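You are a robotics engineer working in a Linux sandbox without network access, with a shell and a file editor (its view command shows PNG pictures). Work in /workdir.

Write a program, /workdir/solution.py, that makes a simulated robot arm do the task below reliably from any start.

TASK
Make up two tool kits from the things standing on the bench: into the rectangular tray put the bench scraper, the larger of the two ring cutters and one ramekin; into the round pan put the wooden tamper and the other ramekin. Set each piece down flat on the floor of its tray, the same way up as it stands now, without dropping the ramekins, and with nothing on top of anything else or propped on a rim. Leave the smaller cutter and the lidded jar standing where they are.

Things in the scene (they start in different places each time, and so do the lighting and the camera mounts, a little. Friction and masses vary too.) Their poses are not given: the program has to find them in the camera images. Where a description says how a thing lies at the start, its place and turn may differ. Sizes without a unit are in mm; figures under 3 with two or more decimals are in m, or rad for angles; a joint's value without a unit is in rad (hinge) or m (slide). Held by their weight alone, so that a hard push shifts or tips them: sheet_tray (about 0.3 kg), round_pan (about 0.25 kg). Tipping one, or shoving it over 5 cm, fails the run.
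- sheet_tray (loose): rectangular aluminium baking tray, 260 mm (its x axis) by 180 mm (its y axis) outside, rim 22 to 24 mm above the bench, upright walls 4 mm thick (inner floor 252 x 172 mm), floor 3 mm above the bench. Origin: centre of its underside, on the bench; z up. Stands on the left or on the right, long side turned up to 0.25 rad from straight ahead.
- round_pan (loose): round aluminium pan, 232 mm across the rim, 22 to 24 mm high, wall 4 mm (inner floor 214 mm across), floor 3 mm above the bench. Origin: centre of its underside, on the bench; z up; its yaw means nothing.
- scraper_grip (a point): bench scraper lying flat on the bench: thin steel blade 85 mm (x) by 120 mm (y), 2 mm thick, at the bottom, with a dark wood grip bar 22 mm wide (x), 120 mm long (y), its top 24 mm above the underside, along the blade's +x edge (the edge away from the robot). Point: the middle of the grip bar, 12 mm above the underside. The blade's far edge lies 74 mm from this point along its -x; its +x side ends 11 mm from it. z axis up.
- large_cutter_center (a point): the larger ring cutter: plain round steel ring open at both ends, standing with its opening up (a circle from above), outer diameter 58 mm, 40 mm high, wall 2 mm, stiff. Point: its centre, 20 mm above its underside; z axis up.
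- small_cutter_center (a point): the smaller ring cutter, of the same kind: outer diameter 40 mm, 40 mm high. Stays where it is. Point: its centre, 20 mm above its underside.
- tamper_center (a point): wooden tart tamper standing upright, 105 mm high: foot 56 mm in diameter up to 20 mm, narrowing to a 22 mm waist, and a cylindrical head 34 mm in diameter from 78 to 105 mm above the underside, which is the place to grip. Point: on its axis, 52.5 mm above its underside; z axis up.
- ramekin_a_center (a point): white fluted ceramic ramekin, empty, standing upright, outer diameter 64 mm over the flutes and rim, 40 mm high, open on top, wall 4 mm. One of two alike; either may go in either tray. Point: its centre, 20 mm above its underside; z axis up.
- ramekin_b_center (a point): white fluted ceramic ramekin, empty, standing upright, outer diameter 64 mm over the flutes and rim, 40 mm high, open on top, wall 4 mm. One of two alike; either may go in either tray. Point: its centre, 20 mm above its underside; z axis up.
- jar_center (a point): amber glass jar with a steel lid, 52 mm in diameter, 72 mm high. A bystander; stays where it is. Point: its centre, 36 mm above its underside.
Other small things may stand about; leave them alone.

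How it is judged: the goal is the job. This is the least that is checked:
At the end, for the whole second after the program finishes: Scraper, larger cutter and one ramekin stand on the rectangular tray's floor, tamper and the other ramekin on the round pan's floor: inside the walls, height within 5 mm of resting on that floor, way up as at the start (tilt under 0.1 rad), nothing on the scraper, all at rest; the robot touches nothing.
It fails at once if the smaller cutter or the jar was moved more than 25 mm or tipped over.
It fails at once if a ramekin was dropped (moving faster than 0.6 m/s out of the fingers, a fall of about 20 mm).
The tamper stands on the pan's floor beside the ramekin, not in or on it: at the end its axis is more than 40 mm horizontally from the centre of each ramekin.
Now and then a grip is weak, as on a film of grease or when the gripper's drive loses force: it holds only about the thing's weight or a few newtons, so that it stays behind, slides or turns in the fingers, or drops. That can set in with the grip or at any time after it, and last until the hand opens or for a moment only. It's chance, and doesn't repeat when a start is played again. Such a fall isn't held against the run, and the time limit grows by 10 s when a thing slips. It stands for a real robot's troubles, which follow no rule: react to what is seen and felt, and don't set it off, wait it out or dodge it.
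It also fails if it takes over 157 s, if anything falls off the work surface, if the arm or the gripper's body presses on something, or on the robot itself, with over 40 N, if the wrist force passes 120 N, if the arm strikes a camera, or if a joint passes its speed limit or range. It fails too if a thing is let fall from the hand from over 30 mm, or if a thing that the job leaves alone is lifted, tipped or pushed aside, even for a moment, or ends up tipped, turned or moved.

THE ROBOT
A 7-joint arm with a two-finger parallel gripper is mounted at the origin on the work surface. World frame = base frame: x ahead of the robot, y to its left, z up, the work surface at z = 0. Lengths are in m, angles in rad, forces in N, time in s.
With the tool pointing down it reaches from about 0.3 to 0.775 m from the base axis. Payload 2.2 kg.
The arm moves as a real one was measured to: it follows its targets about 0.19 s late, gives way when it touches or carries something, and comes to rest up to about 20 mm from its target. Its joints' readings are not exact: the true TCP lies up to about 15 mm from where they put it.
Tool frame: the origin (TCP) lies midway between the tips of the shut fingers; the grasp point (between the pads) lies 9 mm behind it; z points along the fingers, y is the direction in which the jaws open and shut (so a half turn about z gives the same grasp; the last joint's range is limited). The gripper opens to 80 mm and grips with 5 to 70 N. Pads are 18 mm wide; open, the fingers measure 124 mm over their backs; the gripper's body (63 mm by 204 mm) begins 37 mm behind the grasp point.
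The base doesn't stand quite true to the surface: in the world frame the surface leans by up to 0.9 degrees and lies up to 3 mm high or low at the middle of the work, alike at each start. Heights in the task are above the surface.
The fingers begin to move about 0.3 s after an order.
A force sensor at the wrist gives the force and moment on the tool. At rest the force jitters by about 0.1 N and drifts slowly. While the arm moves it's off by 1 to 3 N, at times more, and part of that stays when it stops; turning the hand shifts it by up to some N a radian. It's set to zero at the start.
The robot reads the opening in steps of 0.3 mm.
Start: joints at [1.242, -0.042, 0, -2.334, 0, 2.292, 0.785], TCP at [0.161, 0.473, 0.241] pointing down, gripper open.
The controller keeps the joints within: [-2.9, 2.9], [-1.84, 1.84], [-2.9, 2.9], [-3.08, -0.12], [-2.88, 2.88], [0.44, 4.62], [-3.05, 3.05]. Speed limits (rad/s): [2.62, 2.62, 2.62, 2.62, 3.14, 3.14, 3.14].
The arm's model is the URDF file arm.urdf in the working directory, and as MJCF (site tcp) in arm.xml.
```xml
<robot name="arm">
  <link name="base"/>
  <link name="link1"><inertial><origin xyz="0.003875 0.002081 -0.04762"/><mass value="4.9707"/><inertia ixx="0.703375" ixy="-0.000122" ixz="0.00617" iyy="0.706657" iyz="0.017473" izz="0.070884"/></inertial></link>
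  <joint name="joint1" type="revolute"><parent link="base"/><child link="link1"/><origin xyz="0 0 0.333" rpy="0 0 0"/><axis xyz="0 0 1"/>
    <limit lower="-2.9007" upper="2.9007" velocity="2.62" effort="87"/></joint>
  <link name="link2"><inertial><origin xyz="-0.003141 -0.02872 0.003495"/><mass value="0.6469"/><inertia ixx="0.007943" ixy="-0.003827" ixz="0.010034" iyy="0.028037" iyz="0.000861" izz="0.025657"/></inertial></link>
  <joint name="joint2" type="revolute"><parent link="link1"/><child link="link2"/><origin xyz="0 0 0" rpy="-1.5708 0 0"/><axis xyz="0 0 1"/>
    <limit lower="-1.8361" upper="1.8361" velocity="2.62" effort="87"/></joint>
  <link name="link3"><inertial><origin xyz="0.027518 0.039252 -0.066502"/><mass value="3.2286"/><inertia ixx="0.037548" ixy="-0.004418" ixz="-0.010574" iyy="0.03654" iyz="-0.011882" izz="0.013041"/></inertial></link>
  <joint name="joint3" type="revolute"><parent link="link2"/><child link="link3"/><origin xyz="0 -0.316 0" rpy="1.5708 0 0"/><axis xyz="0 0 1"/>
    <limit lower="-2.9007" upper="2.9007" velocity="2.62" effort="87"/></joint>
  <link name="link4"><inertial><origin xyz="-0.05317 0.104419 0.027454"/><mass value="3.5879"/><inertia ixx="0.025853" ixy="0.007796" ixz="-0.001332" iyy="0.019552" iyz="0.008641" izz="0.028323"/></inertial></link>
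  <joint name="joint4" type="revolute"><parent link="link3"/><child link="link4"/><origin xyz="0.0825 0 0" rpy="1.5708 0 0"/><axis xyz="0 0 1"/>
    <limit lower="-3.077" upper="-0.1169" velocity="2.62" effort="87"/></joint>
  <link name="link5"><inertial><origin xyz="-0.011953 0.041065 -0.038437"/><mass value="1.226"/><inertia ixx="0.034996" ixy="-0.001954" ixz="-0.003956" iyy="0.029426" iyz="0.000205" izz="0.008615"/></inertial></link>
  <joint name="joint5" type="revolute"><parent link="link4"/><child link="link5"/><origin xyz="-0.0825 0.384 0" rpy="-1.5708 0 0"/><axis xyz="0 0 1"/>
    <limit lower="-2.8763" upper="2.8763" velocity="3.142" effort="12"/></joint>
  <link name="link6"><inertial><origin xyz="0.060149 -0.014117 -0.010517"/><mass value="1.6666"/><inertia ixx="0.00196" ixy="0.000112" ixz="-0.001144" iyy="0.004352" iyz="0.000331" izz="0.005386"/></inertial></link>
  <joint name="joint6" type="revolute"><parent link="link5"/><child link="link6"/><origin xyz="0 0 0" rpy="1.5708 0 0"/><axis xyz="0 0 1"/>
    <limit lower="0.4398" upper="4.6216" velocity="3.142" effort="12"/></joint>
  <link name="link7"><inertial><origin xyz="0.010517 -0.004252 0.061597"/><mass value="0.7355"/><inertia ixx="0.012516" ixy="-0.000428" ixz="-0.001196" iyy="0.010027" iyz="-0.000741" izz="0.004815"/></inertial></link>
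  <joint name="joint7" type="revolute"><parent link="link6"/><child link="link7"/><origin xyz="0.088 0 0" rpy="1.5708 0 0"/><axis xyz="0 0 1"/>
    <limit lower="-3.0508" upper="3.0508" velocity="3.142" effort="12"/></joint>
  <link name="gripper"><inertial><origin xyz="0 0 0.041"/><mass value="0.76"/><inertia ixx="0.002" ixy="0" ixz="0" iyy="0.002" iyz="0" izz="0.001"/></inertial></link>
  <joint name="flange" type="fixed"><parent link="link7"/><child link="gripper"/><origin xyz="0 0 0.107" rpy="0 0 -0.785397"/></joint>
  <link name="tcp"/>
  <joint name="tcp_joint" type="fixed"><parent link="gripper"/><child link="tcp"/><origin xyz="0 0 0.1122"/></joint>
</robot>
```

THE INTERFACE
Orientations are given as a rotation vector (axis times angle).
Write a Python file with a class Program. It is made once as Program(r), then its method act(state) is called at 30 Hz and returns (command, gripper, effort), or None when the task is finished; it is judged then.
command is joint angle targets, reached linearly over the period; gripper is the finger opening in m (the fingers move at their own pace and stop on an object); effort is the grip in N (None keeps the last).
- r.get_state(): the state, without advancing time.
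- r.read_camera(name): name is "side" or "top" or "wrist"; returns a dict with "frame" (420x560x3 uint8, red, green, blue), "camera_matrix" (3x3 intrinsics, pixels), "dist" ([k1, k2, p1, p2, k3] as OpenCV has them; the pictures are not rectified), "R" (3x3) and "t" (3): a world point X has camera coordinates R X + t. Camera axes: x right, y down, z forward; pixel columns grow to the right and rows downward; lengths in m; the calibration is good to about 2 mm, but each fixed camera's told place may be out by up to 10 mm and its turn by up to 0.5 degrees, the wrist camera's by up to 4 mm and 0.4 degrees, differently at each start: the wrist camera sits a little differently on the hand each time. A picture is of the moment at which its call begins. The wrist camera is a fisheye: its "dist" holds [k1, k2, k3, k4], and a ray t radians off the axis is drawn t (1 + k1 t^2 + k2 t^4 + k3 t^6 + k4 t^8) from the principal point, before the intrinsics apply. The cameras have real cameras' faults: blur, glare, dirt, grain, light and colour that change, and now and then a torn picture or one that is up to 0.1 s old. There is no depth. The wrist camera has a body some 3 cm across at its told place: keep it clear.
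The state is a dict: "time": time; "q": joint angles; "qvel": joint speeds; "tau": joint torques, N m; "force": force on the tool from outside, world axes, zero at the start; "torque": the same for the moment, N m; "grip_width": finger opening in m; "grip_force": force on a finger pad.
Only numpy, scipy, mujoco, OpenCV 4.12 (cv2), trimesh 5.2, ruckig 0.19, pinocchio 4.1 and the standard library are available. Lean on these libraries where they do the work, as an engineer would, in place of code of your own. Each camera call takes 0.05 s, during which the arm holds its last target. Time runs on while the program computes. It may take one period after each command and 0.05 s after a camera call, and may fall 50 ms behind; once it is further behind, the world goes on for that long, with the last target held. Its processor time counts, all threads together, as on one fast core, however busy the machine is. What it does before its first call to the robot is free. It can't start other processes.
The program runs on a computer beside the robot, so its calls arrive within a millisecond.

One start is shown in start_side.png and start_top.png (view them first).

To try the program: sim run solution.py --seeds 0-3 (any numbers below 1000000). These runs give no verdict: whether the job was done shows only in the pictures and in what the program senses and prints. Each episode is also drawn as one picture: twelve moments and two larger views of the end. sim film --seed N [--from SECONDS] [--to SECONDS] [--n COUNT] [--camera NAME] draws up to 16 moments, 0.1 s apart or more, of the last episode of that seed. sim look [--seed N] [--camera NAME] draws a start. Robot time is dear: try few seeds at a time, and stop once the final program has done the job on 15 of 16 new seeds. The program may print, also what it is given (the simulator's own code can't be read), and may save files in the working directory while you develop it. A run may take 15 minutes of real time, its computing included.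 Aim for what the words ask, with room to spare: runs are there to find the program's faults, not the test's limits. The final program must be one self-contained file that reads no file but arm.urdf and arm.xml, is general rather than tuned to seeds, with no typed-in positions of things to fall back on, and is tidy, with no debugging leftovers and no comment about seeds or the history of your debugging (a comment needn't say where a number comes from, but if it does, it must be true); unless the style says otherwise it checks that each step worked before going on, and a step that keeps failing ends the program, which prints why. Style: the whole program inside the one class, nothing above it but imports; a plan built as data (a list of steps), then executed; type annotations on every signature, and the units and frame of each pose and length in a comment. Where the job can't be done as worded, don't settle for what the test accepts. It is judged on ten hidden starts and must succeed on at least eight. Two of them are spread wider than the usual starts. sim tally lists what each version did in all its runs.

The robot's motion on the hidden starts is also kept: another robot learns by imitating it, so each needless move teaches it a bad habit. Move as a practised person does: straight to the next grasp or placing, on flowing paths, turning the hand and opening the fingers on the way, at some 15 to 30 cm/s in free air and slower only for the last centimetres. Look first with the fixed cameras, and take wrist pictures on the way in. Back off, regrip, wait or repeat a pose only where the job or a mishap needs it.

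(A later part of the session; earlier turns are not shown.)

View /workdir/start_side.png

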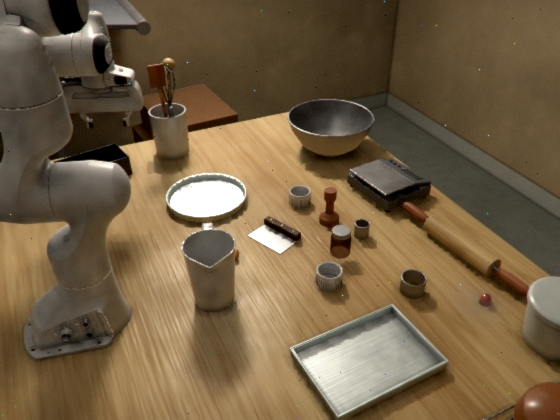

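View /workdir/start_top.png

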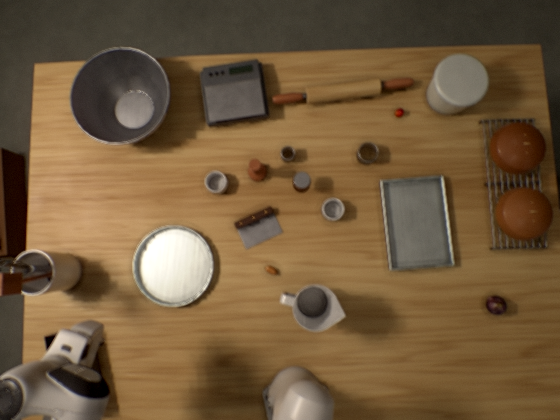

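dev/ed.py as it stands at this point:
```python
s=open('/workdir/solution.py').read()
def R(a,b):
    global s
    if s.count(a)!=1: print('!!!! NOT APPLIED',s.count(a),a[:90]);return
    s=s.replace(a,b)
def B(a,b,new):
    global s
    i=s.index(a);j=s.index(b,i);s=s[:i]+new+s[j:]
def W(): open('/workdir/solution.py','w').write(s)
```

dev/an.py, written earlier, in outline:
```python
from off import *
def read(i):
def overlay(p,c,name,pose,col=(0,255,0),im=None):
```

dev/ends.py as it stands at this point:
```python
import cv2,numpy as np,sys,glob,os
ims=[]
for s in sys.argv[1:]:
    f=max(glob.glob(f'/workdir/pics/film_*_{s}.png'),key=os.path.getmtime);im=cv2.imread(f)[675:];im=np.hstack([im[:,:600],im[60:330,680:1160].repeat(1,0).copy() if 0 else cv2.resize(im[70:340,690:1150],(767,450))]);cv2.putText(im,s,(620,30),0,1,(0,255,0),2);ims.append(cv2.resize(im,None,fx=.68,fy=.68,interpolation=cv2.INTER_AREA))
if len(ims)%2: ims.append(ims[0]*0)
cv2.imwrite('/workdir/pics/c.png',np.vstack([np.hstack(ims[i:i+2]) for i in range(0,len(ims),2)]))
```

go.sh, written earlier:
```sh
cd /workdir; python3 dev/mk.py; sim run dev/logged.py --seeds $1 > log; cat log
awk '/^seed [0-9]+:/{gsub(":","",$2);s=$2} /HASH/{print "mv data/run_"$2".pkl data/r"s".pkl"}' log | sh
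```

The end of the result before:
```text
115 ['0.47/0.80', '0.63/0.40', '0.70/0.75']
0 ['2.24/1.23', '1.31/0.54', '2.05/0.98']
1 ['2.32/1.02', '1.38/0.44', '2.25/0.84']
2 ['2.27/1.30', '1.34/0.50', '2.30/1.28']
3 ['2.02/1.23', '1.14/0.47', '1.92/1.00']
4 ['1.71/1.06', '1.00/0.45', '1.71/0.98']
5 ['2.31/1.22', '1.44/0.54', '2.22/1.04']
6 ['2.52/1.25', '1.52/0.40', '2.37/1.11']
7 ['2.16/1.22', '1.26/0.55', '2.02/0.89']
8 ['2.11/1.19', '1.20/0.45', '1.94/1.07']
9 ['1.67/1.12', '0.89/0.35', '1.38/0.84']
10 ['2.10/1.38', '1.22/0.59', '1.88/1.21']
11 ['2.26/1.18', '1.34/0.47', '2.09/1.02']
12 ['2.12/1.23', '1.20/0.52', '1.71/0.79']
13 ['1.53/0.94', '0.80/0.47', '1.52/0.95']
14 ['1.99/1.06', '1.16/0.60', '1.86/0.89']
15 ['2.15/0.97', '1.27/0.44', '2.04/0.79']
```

```bash
cd /workdir/dev; cp ../solution.py v_prev.py; python3 - <<'E'
from ed import *
R('''            patches = [(line((0, 0, 0.02), (0, 0, height)), -0.6), (arc(0.022, 0.02, 6, 1.8), -0.4)]
''','''            patches = []  # from afar its tint is too near the bench's to go by
''')
R('''        return np.float32(np.vstack(edges)), np.float32(np.vstack(weighted))''','''        return np.float32(np.vstack(edges)), np.float32(np.vstack([np.zeros((0, 4)), *weighted]))''')
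R("if choice[4] < 0.8:","if choice[4] < 0.5:")
R('''        self.survey()
        nearer''','''        for tries_left in reversed(range(self.TRIES)):
            try:
                self.survey()
                break
            except self.Failure:
                if not tries_left:
                    raise
            yield
        nearer''')
R("TRIES = 5  # for each piece","TRIES = 5  # for the survey and for each piece")
R('''        top, side = self.look("top", 3), self.look("side", 3)
''','''        top, side = self.look("top", 3), self.look("side", 3)
        self.poses = {}
''')
R('''                patches += [(box(-0.076, 0.0, 0.062, 0.002, 0.03), -0.3)]
''','''                patches += [(box(-0.076, 0.0, 0.062, 0.002, 0.03), -0.3)]
                patches += [(box(-0.009, 0.009, 0.058, height, 0.02), -0.3)]
''')
W()
E
cat > t7.py <<'E'
from an import *
import v_prev
for i in [115,*range(16)]:
    a,b=Program(Fake(load(i))),v_prev.Program(Fake(load(i)));a.survey();b.survey()
    print(i,{k:round(float(a.apart(v,b.poses[k]))*1e3) for k,v in a.poses.items() if a.apart(v,b.poses[k])>.0005},end='; ')
print()
for i in [0,1,2,3,4,5,6,7,8,9,10,11,14]:
    o=[]
    for l in read(i):
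        if l[0]=='pic' and l[1]=='wrist': pic=l
        if l[0]=='fix' and l[1]=='scraper' and l[3]>.01:
            a.robot.d=b.robot.d={'wrist':[pic[3]]};v=a.look('wrist');dp=0 if abs(l[2][1])>.24 else .012
            r,s=a.locate(v,'scraper',l[2],l[3],dp),b.locate(v,'scraper',l[2],l[3],dp);o.append('%.2f>%.2f %s'%(s[1],r[1],((r[0]-s[0])[:3]*1e3).round()))
    print(i,o[-3:])
E
python3 t7.py
```

```text
115 {'tamper': 215}; 0 {}; 1 {}; 2 {}; 3 {'tamper': 1}; 4 {'tamper': 2}; 5 {'tamper': 1}; 6 {}; 7 {'tamper': 1}; 8 {}; 9 {}; 10 {}; 11 {}; 12 {}; 13 {}; 14 {}; 15 {'tamper': 1}; 
0 ['0.68>0.76 [0. 0. 0.]', '0.68>0.77 [-0. -0. -0.]', '0.52>0.50 [0. 0. 0.]']
1 ['0.74>0.77 [-0.  0.  1.]', '0.79>0.84 [0. 0. 0.]', '0.40>0.49 [0. 0. 0.]']
2 ['0.78>0.75 [0. 0. 0.]', '0.91>0.97 [ 0. -0.  0.]', '0.35>0.35 [1. 3. 0.]']
3 ['0.83>0.90 [ 0. -0. -0.]', '0.84>0.92 [0. 0. 0.]', '0.45>0.55 [0. 0. 0.]']
4 ['0.80>0.84 [ 0. -0. -1.]', '0.77>0.82 [ 0.  0. -1.]', '0.33>0.41 [-0.  0.  0.]']
5 ['0.93>0.97 [ 0. -0.  1.]', '0.90>0.98 [-0.  0.  0.]', '0.48>0.56 [-0.  1.  0.]']
6 ['0.66>0.69 [ 0. -0.  0.]', '0.69>0.72 [0. 0. 1.]', '0.27>0.34 [0. 0. 0.]']
7 ['1.07>1.17 [ 0. -0.  0.]', '1.06>1.16 [ 0. -0.  0.]', '0.46>0.62 [0. 0. 0.]']
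8 ['0.80>0.89 [-0.  0.  0.]', '0.86>0.96 [-0.  0. -1.]', '0.47>0.56 [ 0. -0.  0.]']
9 ['0.87>0.91 [-0. -0.  0.]', '0.87>0.89 [-1. -0. -2.]', '0.53>0.62 [-0.  1.  0.]']
10 ['0.82>0.88 [ 0. -0.  0.]', '0.73>0.81 [-0.  0. -1.]', '0.44>0.52 [0. 0. 0.]']
11 ['0.79>0.86 [0. 0. 0.]', '0.85>0.90 [0. 0. 0.]', '0.43>0.54 [0. 0. 0.]']
14 ['0.80>0.84 [0. 0. 0.]', '0.88>0.93 [ 0.  0. -0.]', '0.46>0.56 [ 0. -0.  0.]']
```

```bash
cd /workdir; sim run solution.py --seeds 115 | grep -v drawn; sim run solution.py --seeds 200-207 | grep -v drawn; python3 dev/ends.py 115 200 201 202 203 204 205 206 207
```

View /workdir/pics/c.png

```text
seed 115: ran (40.46 s, 0.16 s of it while the program computed)
  peaks (forces smoothed over 0.04 s; joint_speed as a share of its limit): {'wrist_N': 7.07, 'joint_speed': 0.49}
  printed:
    23.9 s, place ramekin 1: it does not stand on the floor of the tray.
    Both kits are made up after 39.1 s.
1 run
seed 200: ran (25.49 s, 0.33 s of it while the program computed)
  peaks (forces smoothed over 0.04 s; joint_speed as a share of its limit): {'wrist_N': 6.56, 'joint_speed': 0.26}
  printed:
    22.2 s, place ramekin 1: it does not stand on the floor of the tray.
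    Stopped: the ramekin 1 is not to be seen standing upright.
seed 201: ran (41.28 s, 0.35 s of it while the program computed)
  peaks (forces smoothed over 0.04 s; joint_speed as a share of its limit): {'wrist_N': 6.95, 'joint_speed': 0.3}
  printed:
    Both kits are made up after 40.0 s.
seed 202: ran (36.13 s, 0.17 s of it while the program computed)
  peaks (forces smoothed over 0.04 s; joint_speed as a share of its limit): {'wrist_N': 7.5, 'joint_speed': 0.25}
  printed:
    Both kits are made up after 34.8 s.
seed 203: ran (39.58 s, 0.3 s of it while the program computed)
  peaks (forces smoothed over 0.04 s; joint_speed as a share of its limit): {'wrist_N': 7.52, 'joint_speed': 0.4}
  printed:
    Both kits are made up after 38.2 s.
seed 204: ran (40.25 s, 0.32 s of it while the program computed)
  peaks (forces smoothed over 0.04 s; joint_speed as a share of its limit): {'wrist_N': 6.92, 'joint_speed': 0.53}
  printed:
    Both kits are made up after 38.9 s.
seed 205: ran (40.32 s, 0.3 s of it while the program computed)
  peaks (forces smoothed over 0.04 s; joint_speed as a share of its limit): {'wrist_N': 8.38, 'joint_speed': 0.28}
  printed:
    18.7 s, place ramekin 1: it slipped out of the jaws.
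    Both kits are made up after 39.0 s.
seed 206: ran (38.53 s, 0.6 s of it while the program computed)
  peaks (forces smoothed over 0.04 s; joint_speed as a share of its limit): {'wrist_N': 6.78, 'joint_speed': 0.53}
  printed:
    Both kits are made up after 37.2 s.
seed 207: ran (38.04 s, 0.41 s of it while the program computed)
  peaks (forces smoothed over 0.04 s; joint_speed as a share of its limit): {'wrist_N': 7.08, 'joint_speed': 0.29}
  printed:
    Both kits are made up after 36.7 s.
8 run
```

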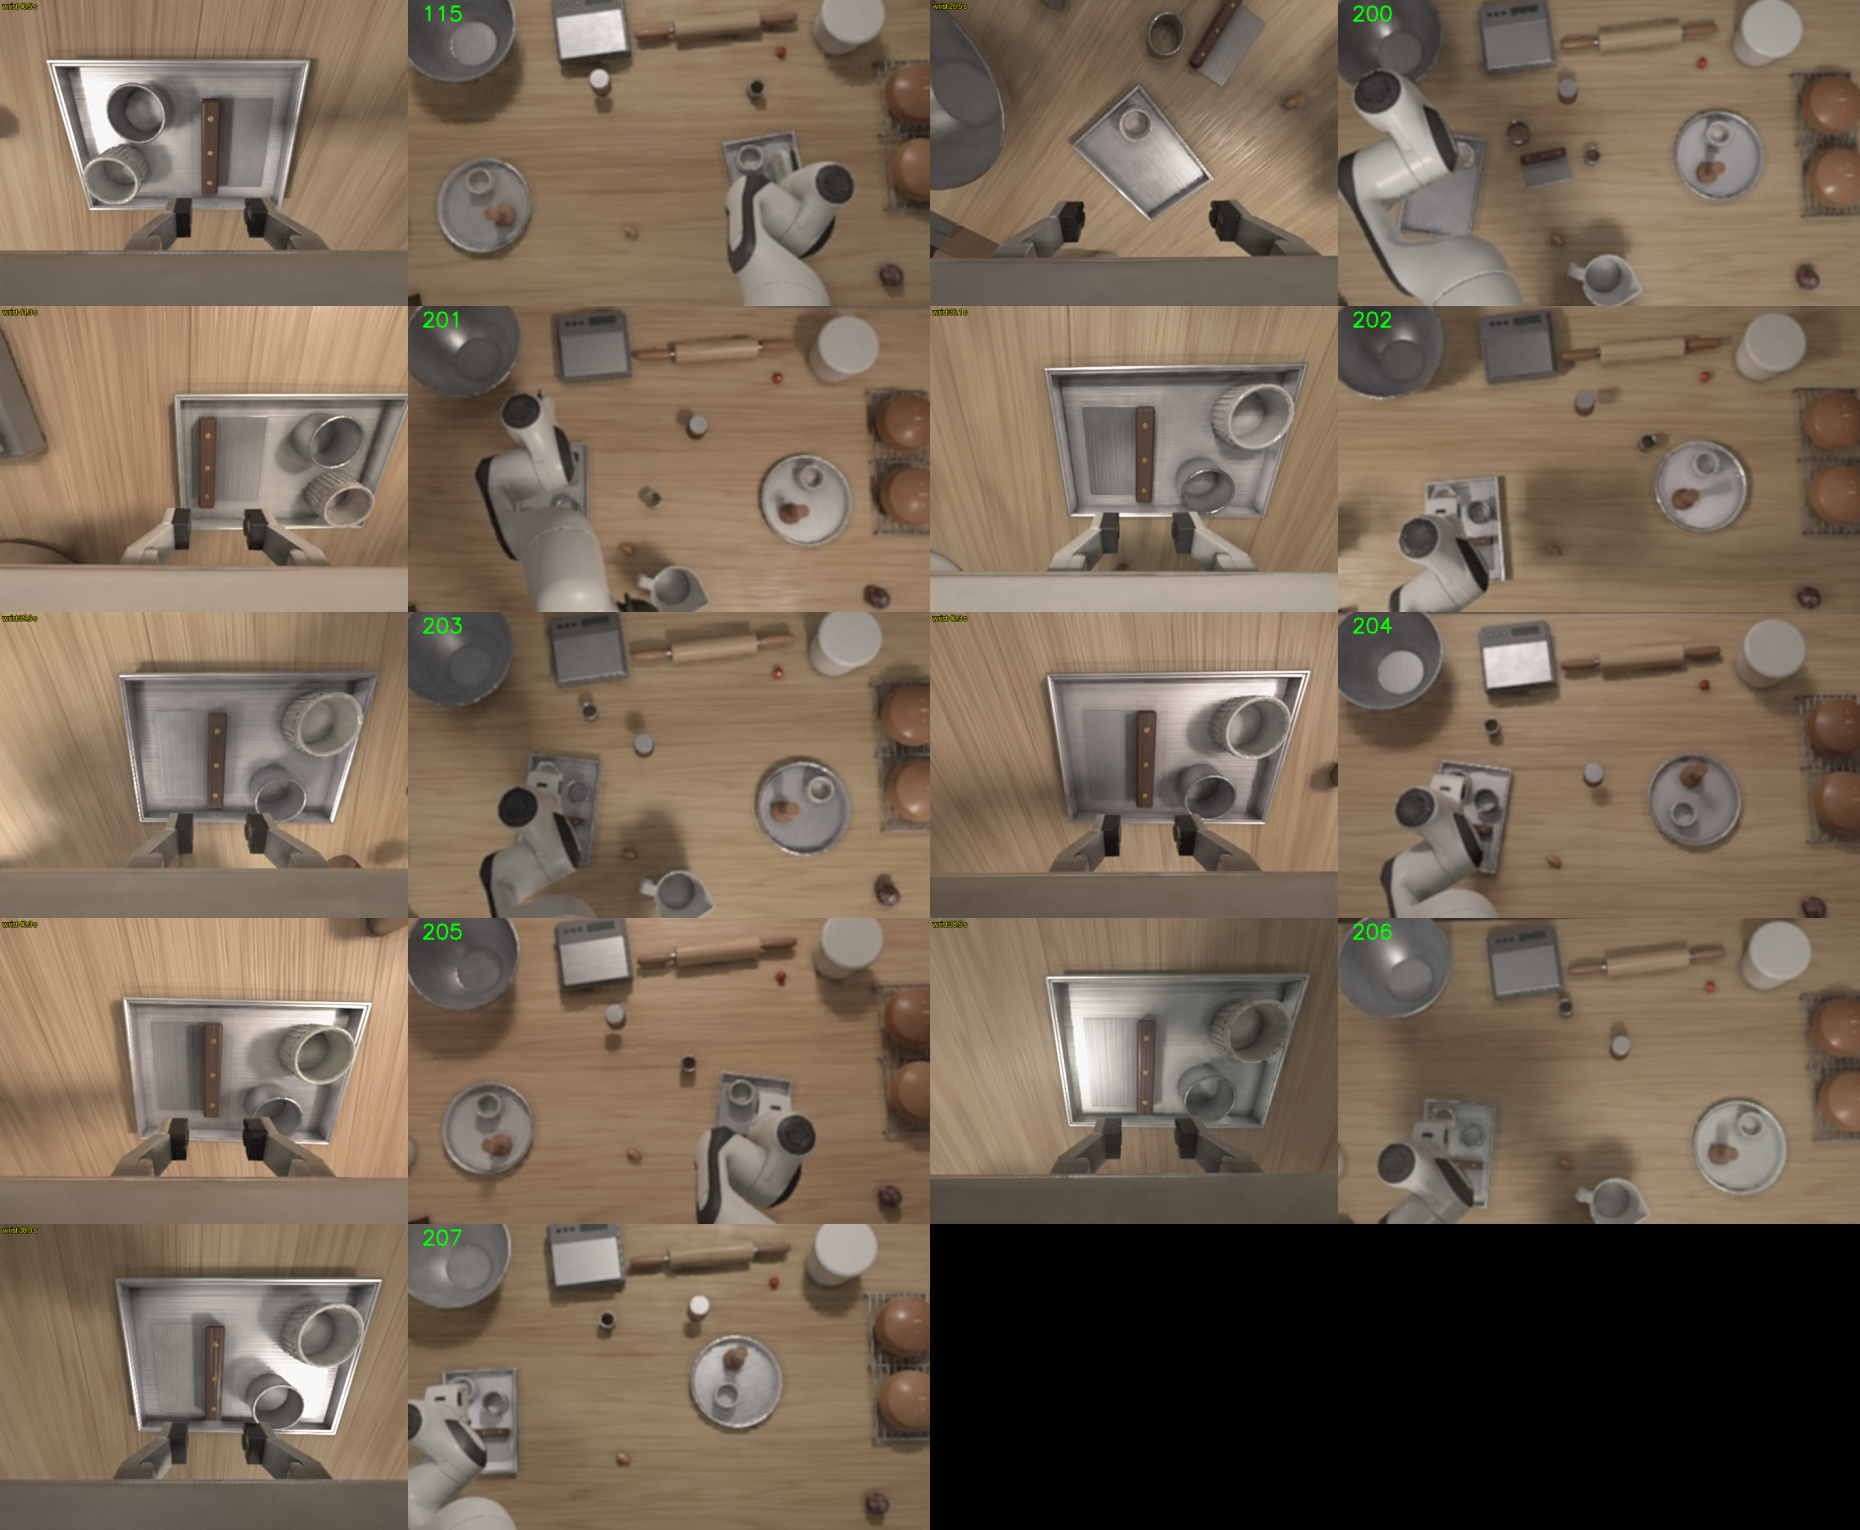

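```bash
cd /workdir/dev; sh go.sh 200 | tail -22; python3 an.py 200 21 26 v
```

View /workdir/pics/b.png

```text
seed 200: ran (25.81 s, 0.29 s of it while the program computed)
  peaks (forces smoothed over 0.04 s; joint_speed as a share of its limit): {'wrist_N': 6.0, 'joint_speed': 0.26}
  printed:
    HASH 100cee
    4.9 picked tamper w=33.1 off [14. -2. -3.] err [-1. -1.  0.  6. -1.]
    8.1 down eff 35 F 2.6 w=33.1 off [ 8. -2. -3.] err [ 0. -0.  1. -3.  3.]
          seen-slot [-0. -1.  0.  0.]
    11.3 picked ramekin 2 w=61.5 off [13. -3. -2.] err [-0.  1.  1. -2. -2.]
    14.3 down eff 35 F 15.0 w=61.5 off [ 9. -3. -2.] err [-1. -1.  2. -0. -0.]
          seen-slot [-1. -3.  0.  0.]
    18.4 picked ramekin 1 w=59.9 off [14.  2. -2.] err [-1.  1.  1.  1. -1.]
    21.5 down eff 35 F 5.6 w=59.9 off [16.  3. -2.] err [-0.  0.  3.  2.  0.]
    22.5 s, place ramekin 1: it does not stand on the floor of the tray.
    Stopped: the ramekin 1 is not to be seen standing upright.
seed 200 drawn, picture: /workdir/pics/film_64_200.png
1 run
22.24 ramekin 1 0.012 [ 570.2  300.2    4.6 -162. ] 0.27 [0.571 0.298 0.045]
22.32 ramekin 1 0.012 [ 570.   300.6    4.6 -162. ] 0.20 [0.571 0.298 0.058]
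22.41 ramekin 1 0.012 [ 576.9  296.8    4.6 -162. ] 0.19 [0.571 0.298 0.071]
22.49 ramekin 1 0.012 [ 570.9  300.     4.6 -162. ] 0.19 [0.571 0.298 0.08 ]
22.66 ramekin 1 0.006 [ 591.2  273.8    1.6 -162. ] 0.33 [0.571 0.298 0.087]
22.66 ramekin 1 0.006 [ 590.9  279.     1.6 -162. ] 0.30 [0.571 0.298 0.087]
22.66 ramekin 1 0.006 [ 546.6  364.2    1.6 -162. ] 0.21 [0.571 0.298 0.087]
22.66 ramekin 1 0.006 [ 587.2  477.     1.6 -162. ] 0.22 [0.571 0.298 0.087]
22.66 ramekin 1 0.006 [ 544.6  441.7    1.6 -162. ] 0.22 [0.571 0.298 0.087]
22.66 ramekin 1 0.006 [ 607.2  412.     1.6 -162. ] 0.22 [0.571 0.298 0.087]
23.59 ramekin 1 0.006 [ 576.2  294.7    1.6 -162. ] 0.48 [0.571 0.298 0.2  ]
23.59 ramekin 1 0.006 [ 580.8  295.1    1.6 -162. ] 0.40 [0.571 0.298 0.2  ]
23.59 ramekin 1 0.006 [ 590.4  283.4    1.6 -162. ] 0.32 [0.571 0.298 0.2  ]
23.59 ramekin 1 0.006 [ 590.5  283.2    1.6 -162. ] 0.32 [0.571 0.298 0.2  ]
23.59 ramekin 1 0.006 [ 533.5  122.5    1.6 -162. ] 0.27 [0.571 0.298 0.2  ]
23.59 ramekin 1 0.006 [ 613.4  380.3    1.6 -162. ] 0.27 [0.571 0.298 0.2  ]
24.46 ramekin 1 0.006 [ 583.4  293.9    1.6 -162. ] 0.47 [0.571 0.298 0.281]
24.46 ramekin 1 0.006 [ 583.5  293.7    1.6 -162. ] 0.47 [0.571 0.298 0.281]
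24.46 ramekin 1 0.006 [ 583.   292.     1.6 -162. ] 0.42 [0.571 0.298 0.281]
24.46 ramekin 1 0.006 [ 538.3  118.5    1.6 -162. ] 0.32 [0.571 0.298 0.281]
24.46 ramekin 1 0.006 [ 586.1  127.1    1.6 -162. ] 0.31 [0.571 0.298 0.281]
24.46 ramekin 1 0.006 [ 589.9  287.2    1.6 -162. ] 0.34 [0.571 0.298 0.281]
```

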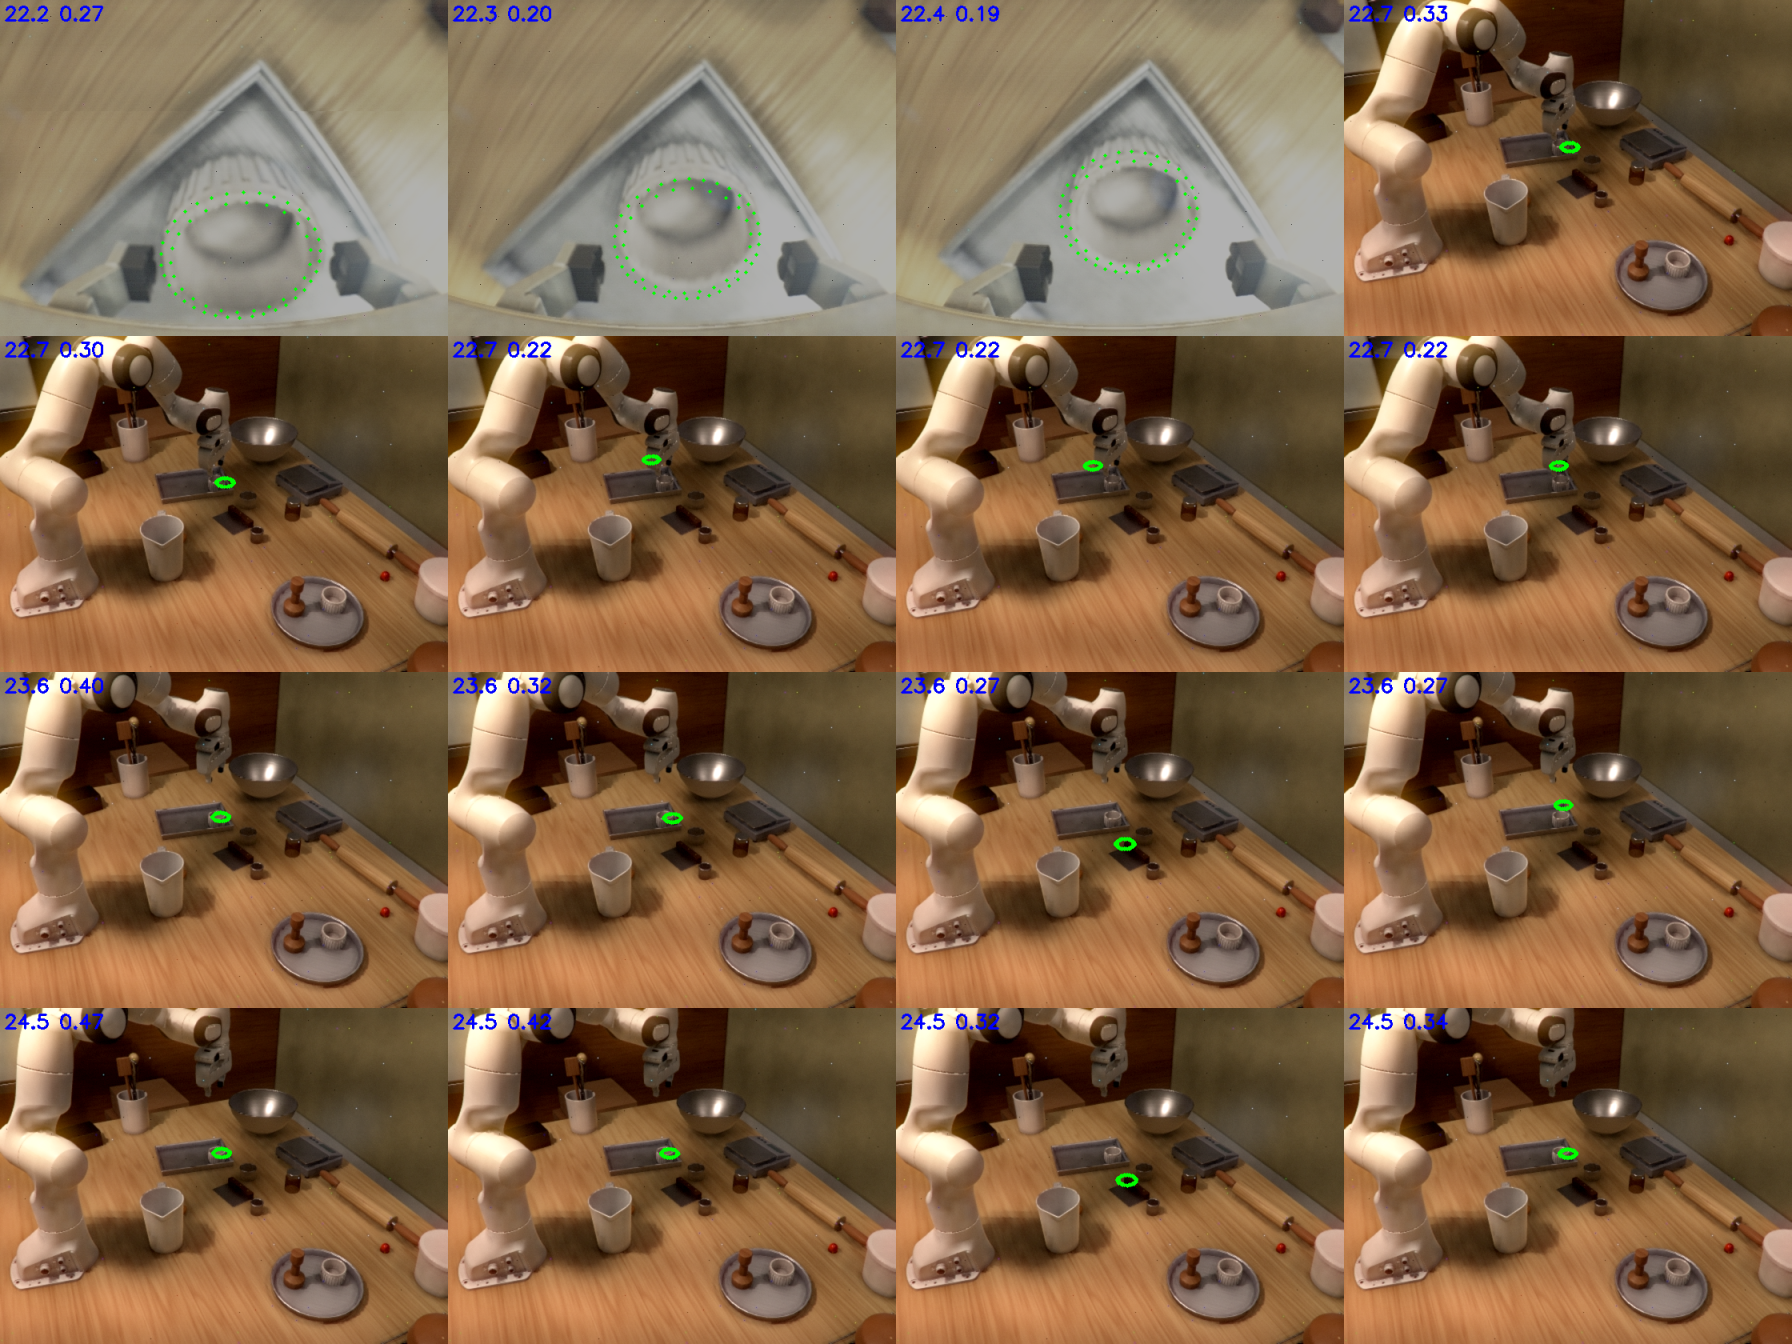

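```bash
cd /workdir/dev; python3 - <<'E'
from ed import *
B("        touched = self.reference[2]","    def withdraw(",'''        touched = self.reference[2]  # m, arm frame
        felt_floor = abs(touched - goal[2]) < 0.01 and self.effort == self.GRIP
        if felt_floor:
            self.offset[2] += touched - goal[2]
        self.offsets[step.anchor] = self.offset.copy()
        yield from self.let_go()
        self.poses[step.piece] = step.rest
        self.target[2] += 0.06
        while self.reference[2] < touched + 0.03:
            yield
        # Glare can hide a pale piece in a pale tray; the height of the touch then has to tell.
        stowed = felt_floor
        for _ in range(2):
            view = self.look("wrist")
            seen, score = self.locate(view, step.piece, self.in_arm(step.rest), 0.012, 0.0)
            if score > self.SURE:
                self.poses[step.piece] = self.in_map(seen)
                stowed = self.is_stowed(step.piece)
                if stowed:
                    break
            yield
        if not stowed:
            raise self.Mishap(f"it does not stand on the floor of the {step.anchor}")
        self.strike_off(step.piece)

''')
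R('''            if from_wrist > 0.5 and (from_side > 0.5 or self.apart(pose, self.poses[piece]) < 0.03):
''','''            in_a_tray = any(self.distance(name, self.poses[name], pose) < 0 for name in self.WALL)
            sure = 0.4 if in_a_tray else 0.5
            near = self.apart(pose, self.poses[piece]) < 0.03
            if from_wrist > sure and (from_side > sure or near):
''')
W()
E
cd ..; awk 'length>100' solution.py; sim run solution.py --seeds 200 | grep -v drawn; sim run solution.py --seeds 300-307 | grep -v drawn; python3 dev/ends.py 200 300 301 302 303 304 305 306 307
```

View /workdir/pics/c.png

```text
seed 200: ran (37.0 s, 0.4 s of it while the program computed)
  peaks (forces smoothed over 0.04 s; joint_speed as a share of its limit): {'wrist_N': 5.89, 'joint_speed': 0.54}
  printed:
    Both kits are made up after 35.7 s.
1 run
seed 300: ran (37.77 s, 0.38 s of it while the program computed)
  peaks (forces smoothed over 0.04 s; joint_speed as a share of its limit): {'wrist_N': 6.71, 'joint_speed': 0.31}
  printed:
    Both kits are made up after 36.4 s.
seed 301: ran (44.39 s, 0.57 s of it while the program computed)
  peaks (forces smoothed over 0.04 s; joint_speed as a share of its limit): {'wrist_N': 5.34, 'joint_speed': 0.32}
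  printed:
    27.0 s, place large cutter: it slipped out of the jaws.
    Both kits are made up after 43.1 s.
seed 302: ran (42.24 s, 0.38 s of it while the program computed)
  peaks (forces smoothed over 0.04 s; joint_speed as a share of its limit): {'wrist_N': 8.85, 'joint_speed': 0.29}
  printed:
    25.5 s, place large cutter: it slipped out of the jaws.
    Both kits are made up after 40.9 s.
seed 303: ran (43.42 s, 0.53 s of it while the program computed)
  peaks (forces smoothed over 0.04 s; joint_speed as a share of its limit): {'wrist_N': 7.55, 'joint_speed': 0.44}
  printed:
    5.5 s, place tamper: it slipped out of the jaws.
    Both kits are made up after 42.1 s.
seed 304: ran (44.91 s, 0.34 s of it while the program computed)
  peaks (forces smoothed over 0.04 s; joint_speed as a share of its limit): {'wrist_N': 6.23, 'joint_speed': 0.35}
  printed:
    27.6 s, place large cutter: it slipped out of the jaws.
    Both kits are made up after 43.6 s.
seed 305: ran (43.97 s, 0.38 s of it while the program computed)
  peaks (forces smoothed over 0.04 s; joint_speed as a share of its limit): {'wrist_N': 5.82, 'joint_speed': 0.31}
  printed:
    Both kits are made up after 42.6 s.
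seed 306: ran (45.47 s, 0.43 s of it while the program computed)
  peaks (forces smoothed over 0.04 s; joint_speed as a share of its limit): {'wrist_N': 6.91, 'joint_speed': 0.28}
  printed:
    Both kits are made up after 44.1 s.
seed 307: ran (42.33 s, 0.26 s of it while the program computed)
  peaks (forces smoothed over 0.04 s; joint_speed as a share of its limit): {'wrist_N': 6.22, 'joint_speed': 0.32}
  printed:
    Both kits are made up after 41.0 s.
8 run
```

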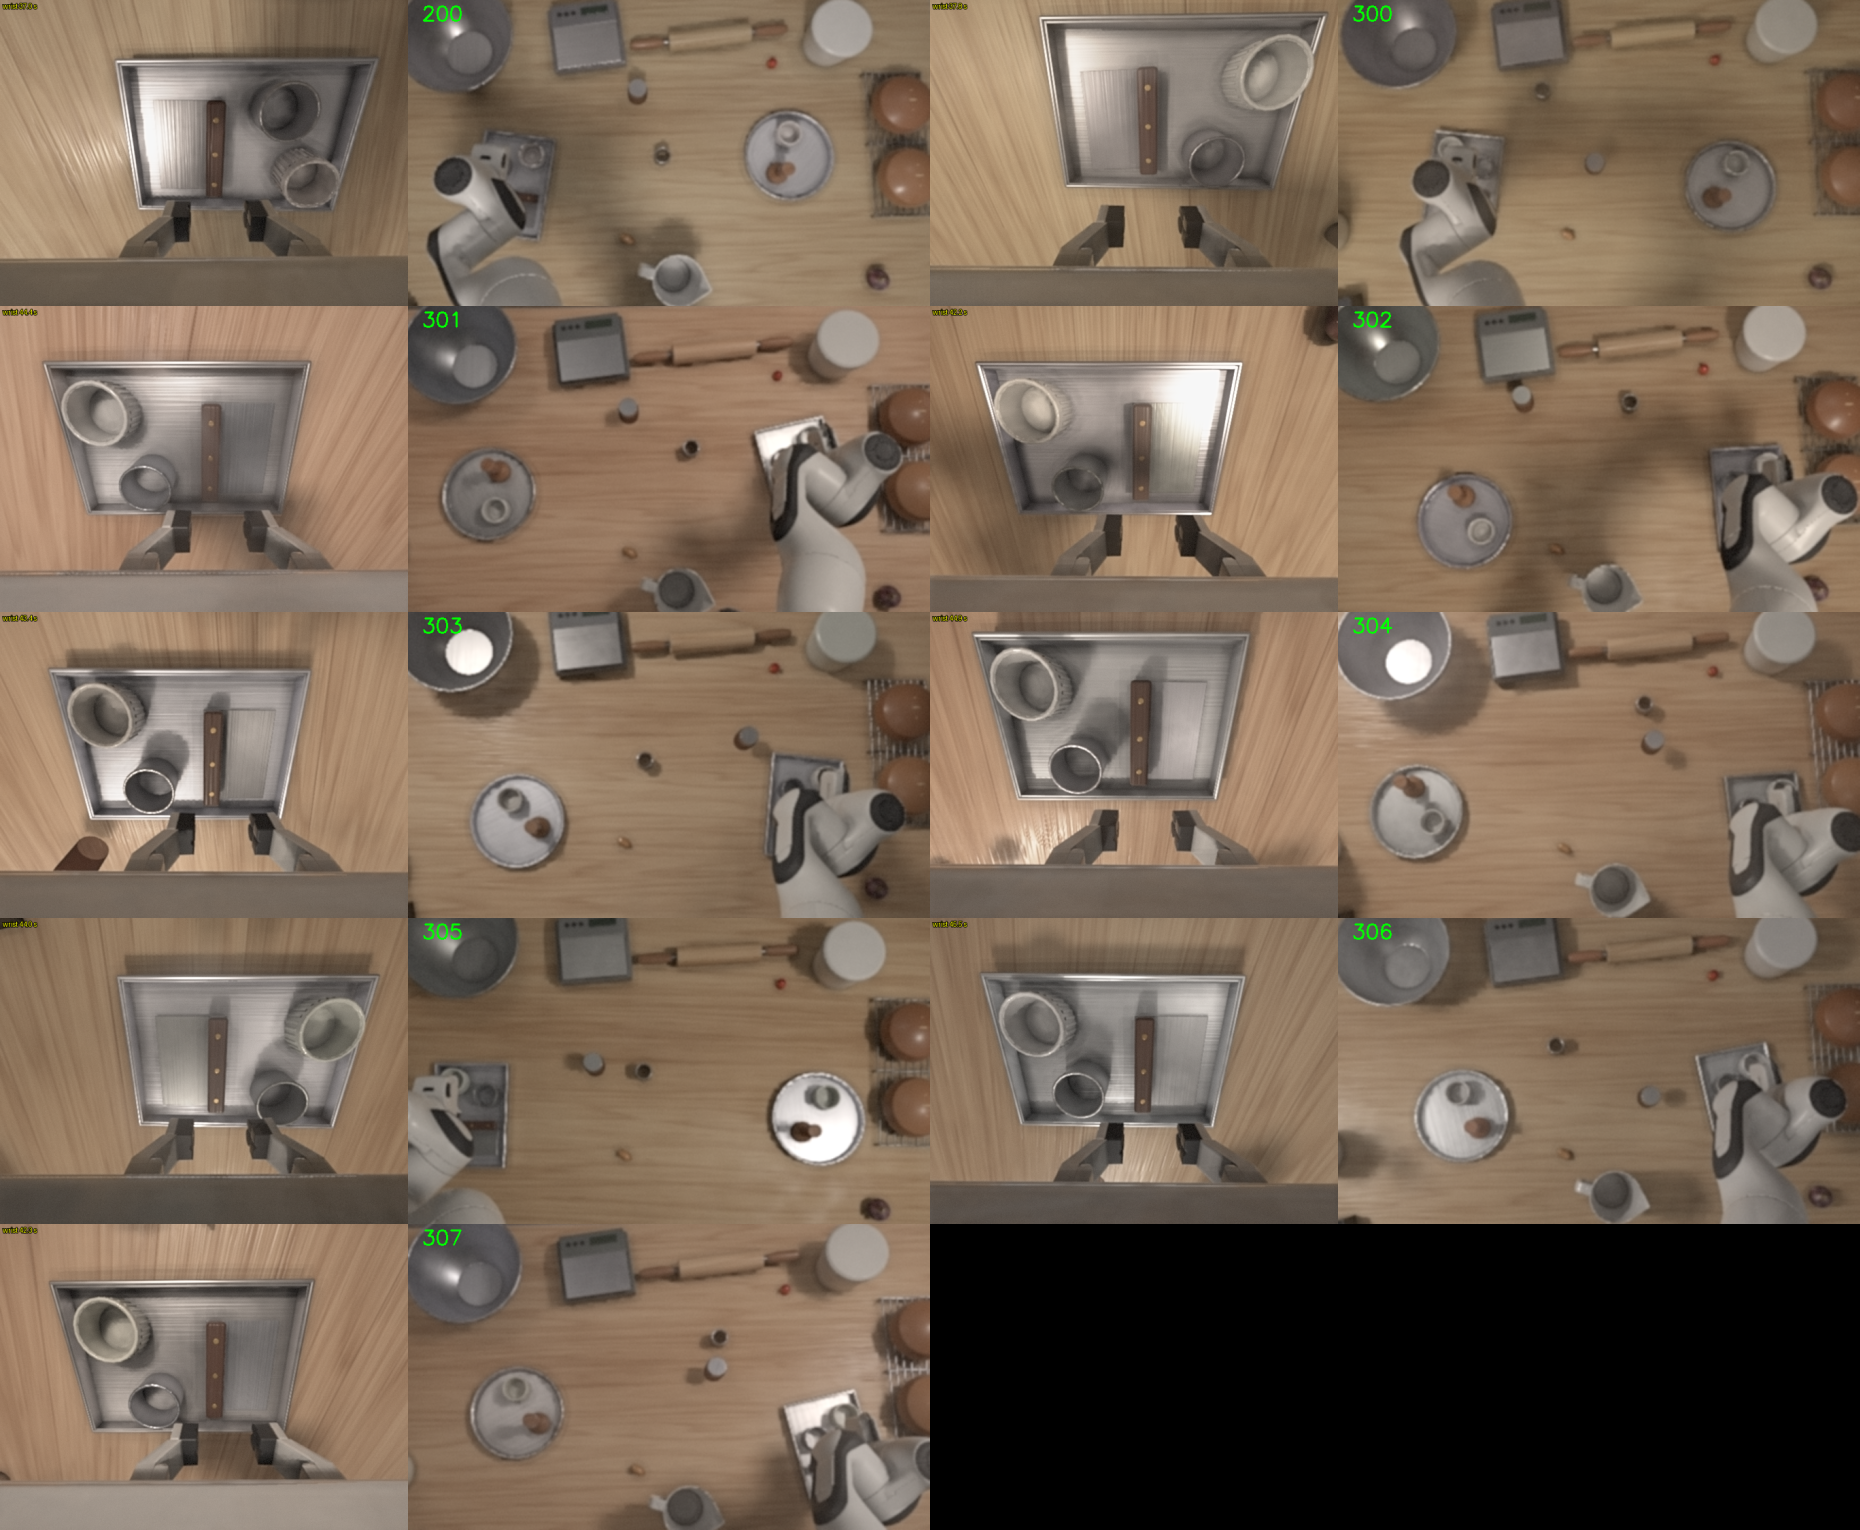

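```bash
cd /workdir; sim run solution.py --seeds 308-315 | grep -v drawn; python3 dev/ends.py 308 309 310 311 312 313 314 315; sim tally solution.py
```

View /workdir/pics/c.png

```text
seed 308: ran (39.71 s, 0.42 s of it while the program computed)
  peaks (forces smoothed over 0.04 s; joint_speed as a share of its limit): {'wrist_N': 7.07, 'joint_speed': 0.27}
  printed:
    Both kits are made up after 38.4 s.
seed 309: ran (37.23 s, 0.43 s of it while the program computed)
  peaks (forces smoothed over 0.04 s; joint_speed as a share of its limit): {'wrist_N': 5.66, 'joint_speed': 0.42}
  printed:
    Both kits are made up after 35.9 s.
seed 310: ran (44.19 s, 0.94 s of it while the program computed)
  peaks (forces smoothed over 0.04 s; joint_speed as a share of its limit): {'wrist_N': 6.5, 'joint_speed': 0.53}
  printed:
    34.6 s, pick scraper: the jaws stopped at 1 mm.
    Both kits are made up after 42.9 s.
seed 311: ran (37.98 s, 0.56 s of it while the program computed)
  peaks (forces smoothed over 0.04 s; joint_speed as a share of its limit): {'wrist_N': 7.39, 'joint_speed': 0.34}
  printed:
    Both kits are made up after 36.6 s.
seed 312: ran (44.02 s, 0.35 s of it while the program computed)
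  peaks (forces smoothed over 0.04 s; joint_speed as a share of its limit): {'wrist_N': 6.67, 'joint_speed': 0.45}
  printed:
    11.9 s, place ramekin 1: it slipped out of the jaws.
    Both kits are made up after 42.7 s.
seed 313: ran (38.97 s, 0.38 s of it while the program computed)
  peaks (forces smoothed over 0.04 s; joint_speed as a share of its limit): {'wrist_N': 6.89, 'joint_speed': 0.35}
  printed:
    Both kits are made up after 37.6 s.
seed 314: ran (45.84 s, 0.42 s of it while the program computed)
  peaks (forces smoothed over 0.04 s; joint_speed as a share of its limit): {'wrist_N': 5.74, 'joint_speed': 0.52}
  printed:
    13.0 s, place ramekin 2: it slipped out of the jaws.
    Both kits are made up after 44.5 s.
seed 315: ran (39.73 s, 0.42 s of it while the program computed)
  peaks (forces smoothed over 0.04 s; joint_speed as a share of its limit): {'wrist_N': 24.29, 'joint_speed': 0.49}
  printed:
    Both kits are made up after 38.4 s.
8 run
versions 1-3: 18 runs
version 4, dev/logged.py: 1 runs, on seeds 0; peak wrist force 14 N, highest fall 0 mm, largest shift of a thing to be left alone 0 mm
version 5, dev/logged.py: 2 runs, on seeds 0-1; peak wrist force 6 N, highest fall 0 mm, largest shift of a thing to be left alone 0 mm
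version 6, dev/logged.py: 4 runs, on seeds 1-4; peak wrist force 20 N, highest fall 0 mm, largest shift of a thing to be left alone 0 mm
version 7, dev/logged.py: 4 runs, on seeds 4-7; peak wrist force 8 N, highest fall 0 mm, largest shift of a thing to be left alone 0 mm
version 8, dev/logged.py: 4 runs, on seeds 8-11; peak wrist force 7 N, highest fall 0 mm, largest shift of a thing to be left alone 0 mm
version 9, dev/inject.py: 1 runs, on seeds 9; peak wrist force 6 N, highest fall 0 mm, largest shift of a thing to be left alone 0 mm
version 10, dev/inject.py: 2 runs, on seeds 12-13; peak wrist force 2 N, highest fall 91 mm, largest shift of a thing to be left alone 0 mm
version 11, dev/inject.py: 2 runs, on seeds 14-15; peak wrist force 22 N, highest fall 49 mm, largest shift of a thing to be left alone 72 mm
version 12, solution.py: 16 runs, on seeds 100-115; peak wrist force 10 N, highest fall 18 mm, largest shift of a thing to be left alone 0 mm
version 13, solution.py: 9 runs, on seeds 115,200-207; peak wrist force 8 N, highest fall 5 mm, largest shift of a thing to be left alone 0 mm
version 14, dev/logged.py: 1 runs, on seeds 200; peak wrist force 6 N, highest fall 0 mm, largest shift of a thing to be left alone 0 mm
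version 15, solution.py as it stands: 17 runs, on seeds 200,300-315; peak wrist force 24 N, highest fall 30 mm, largest shift of a thing to be left alone 0 mm
```

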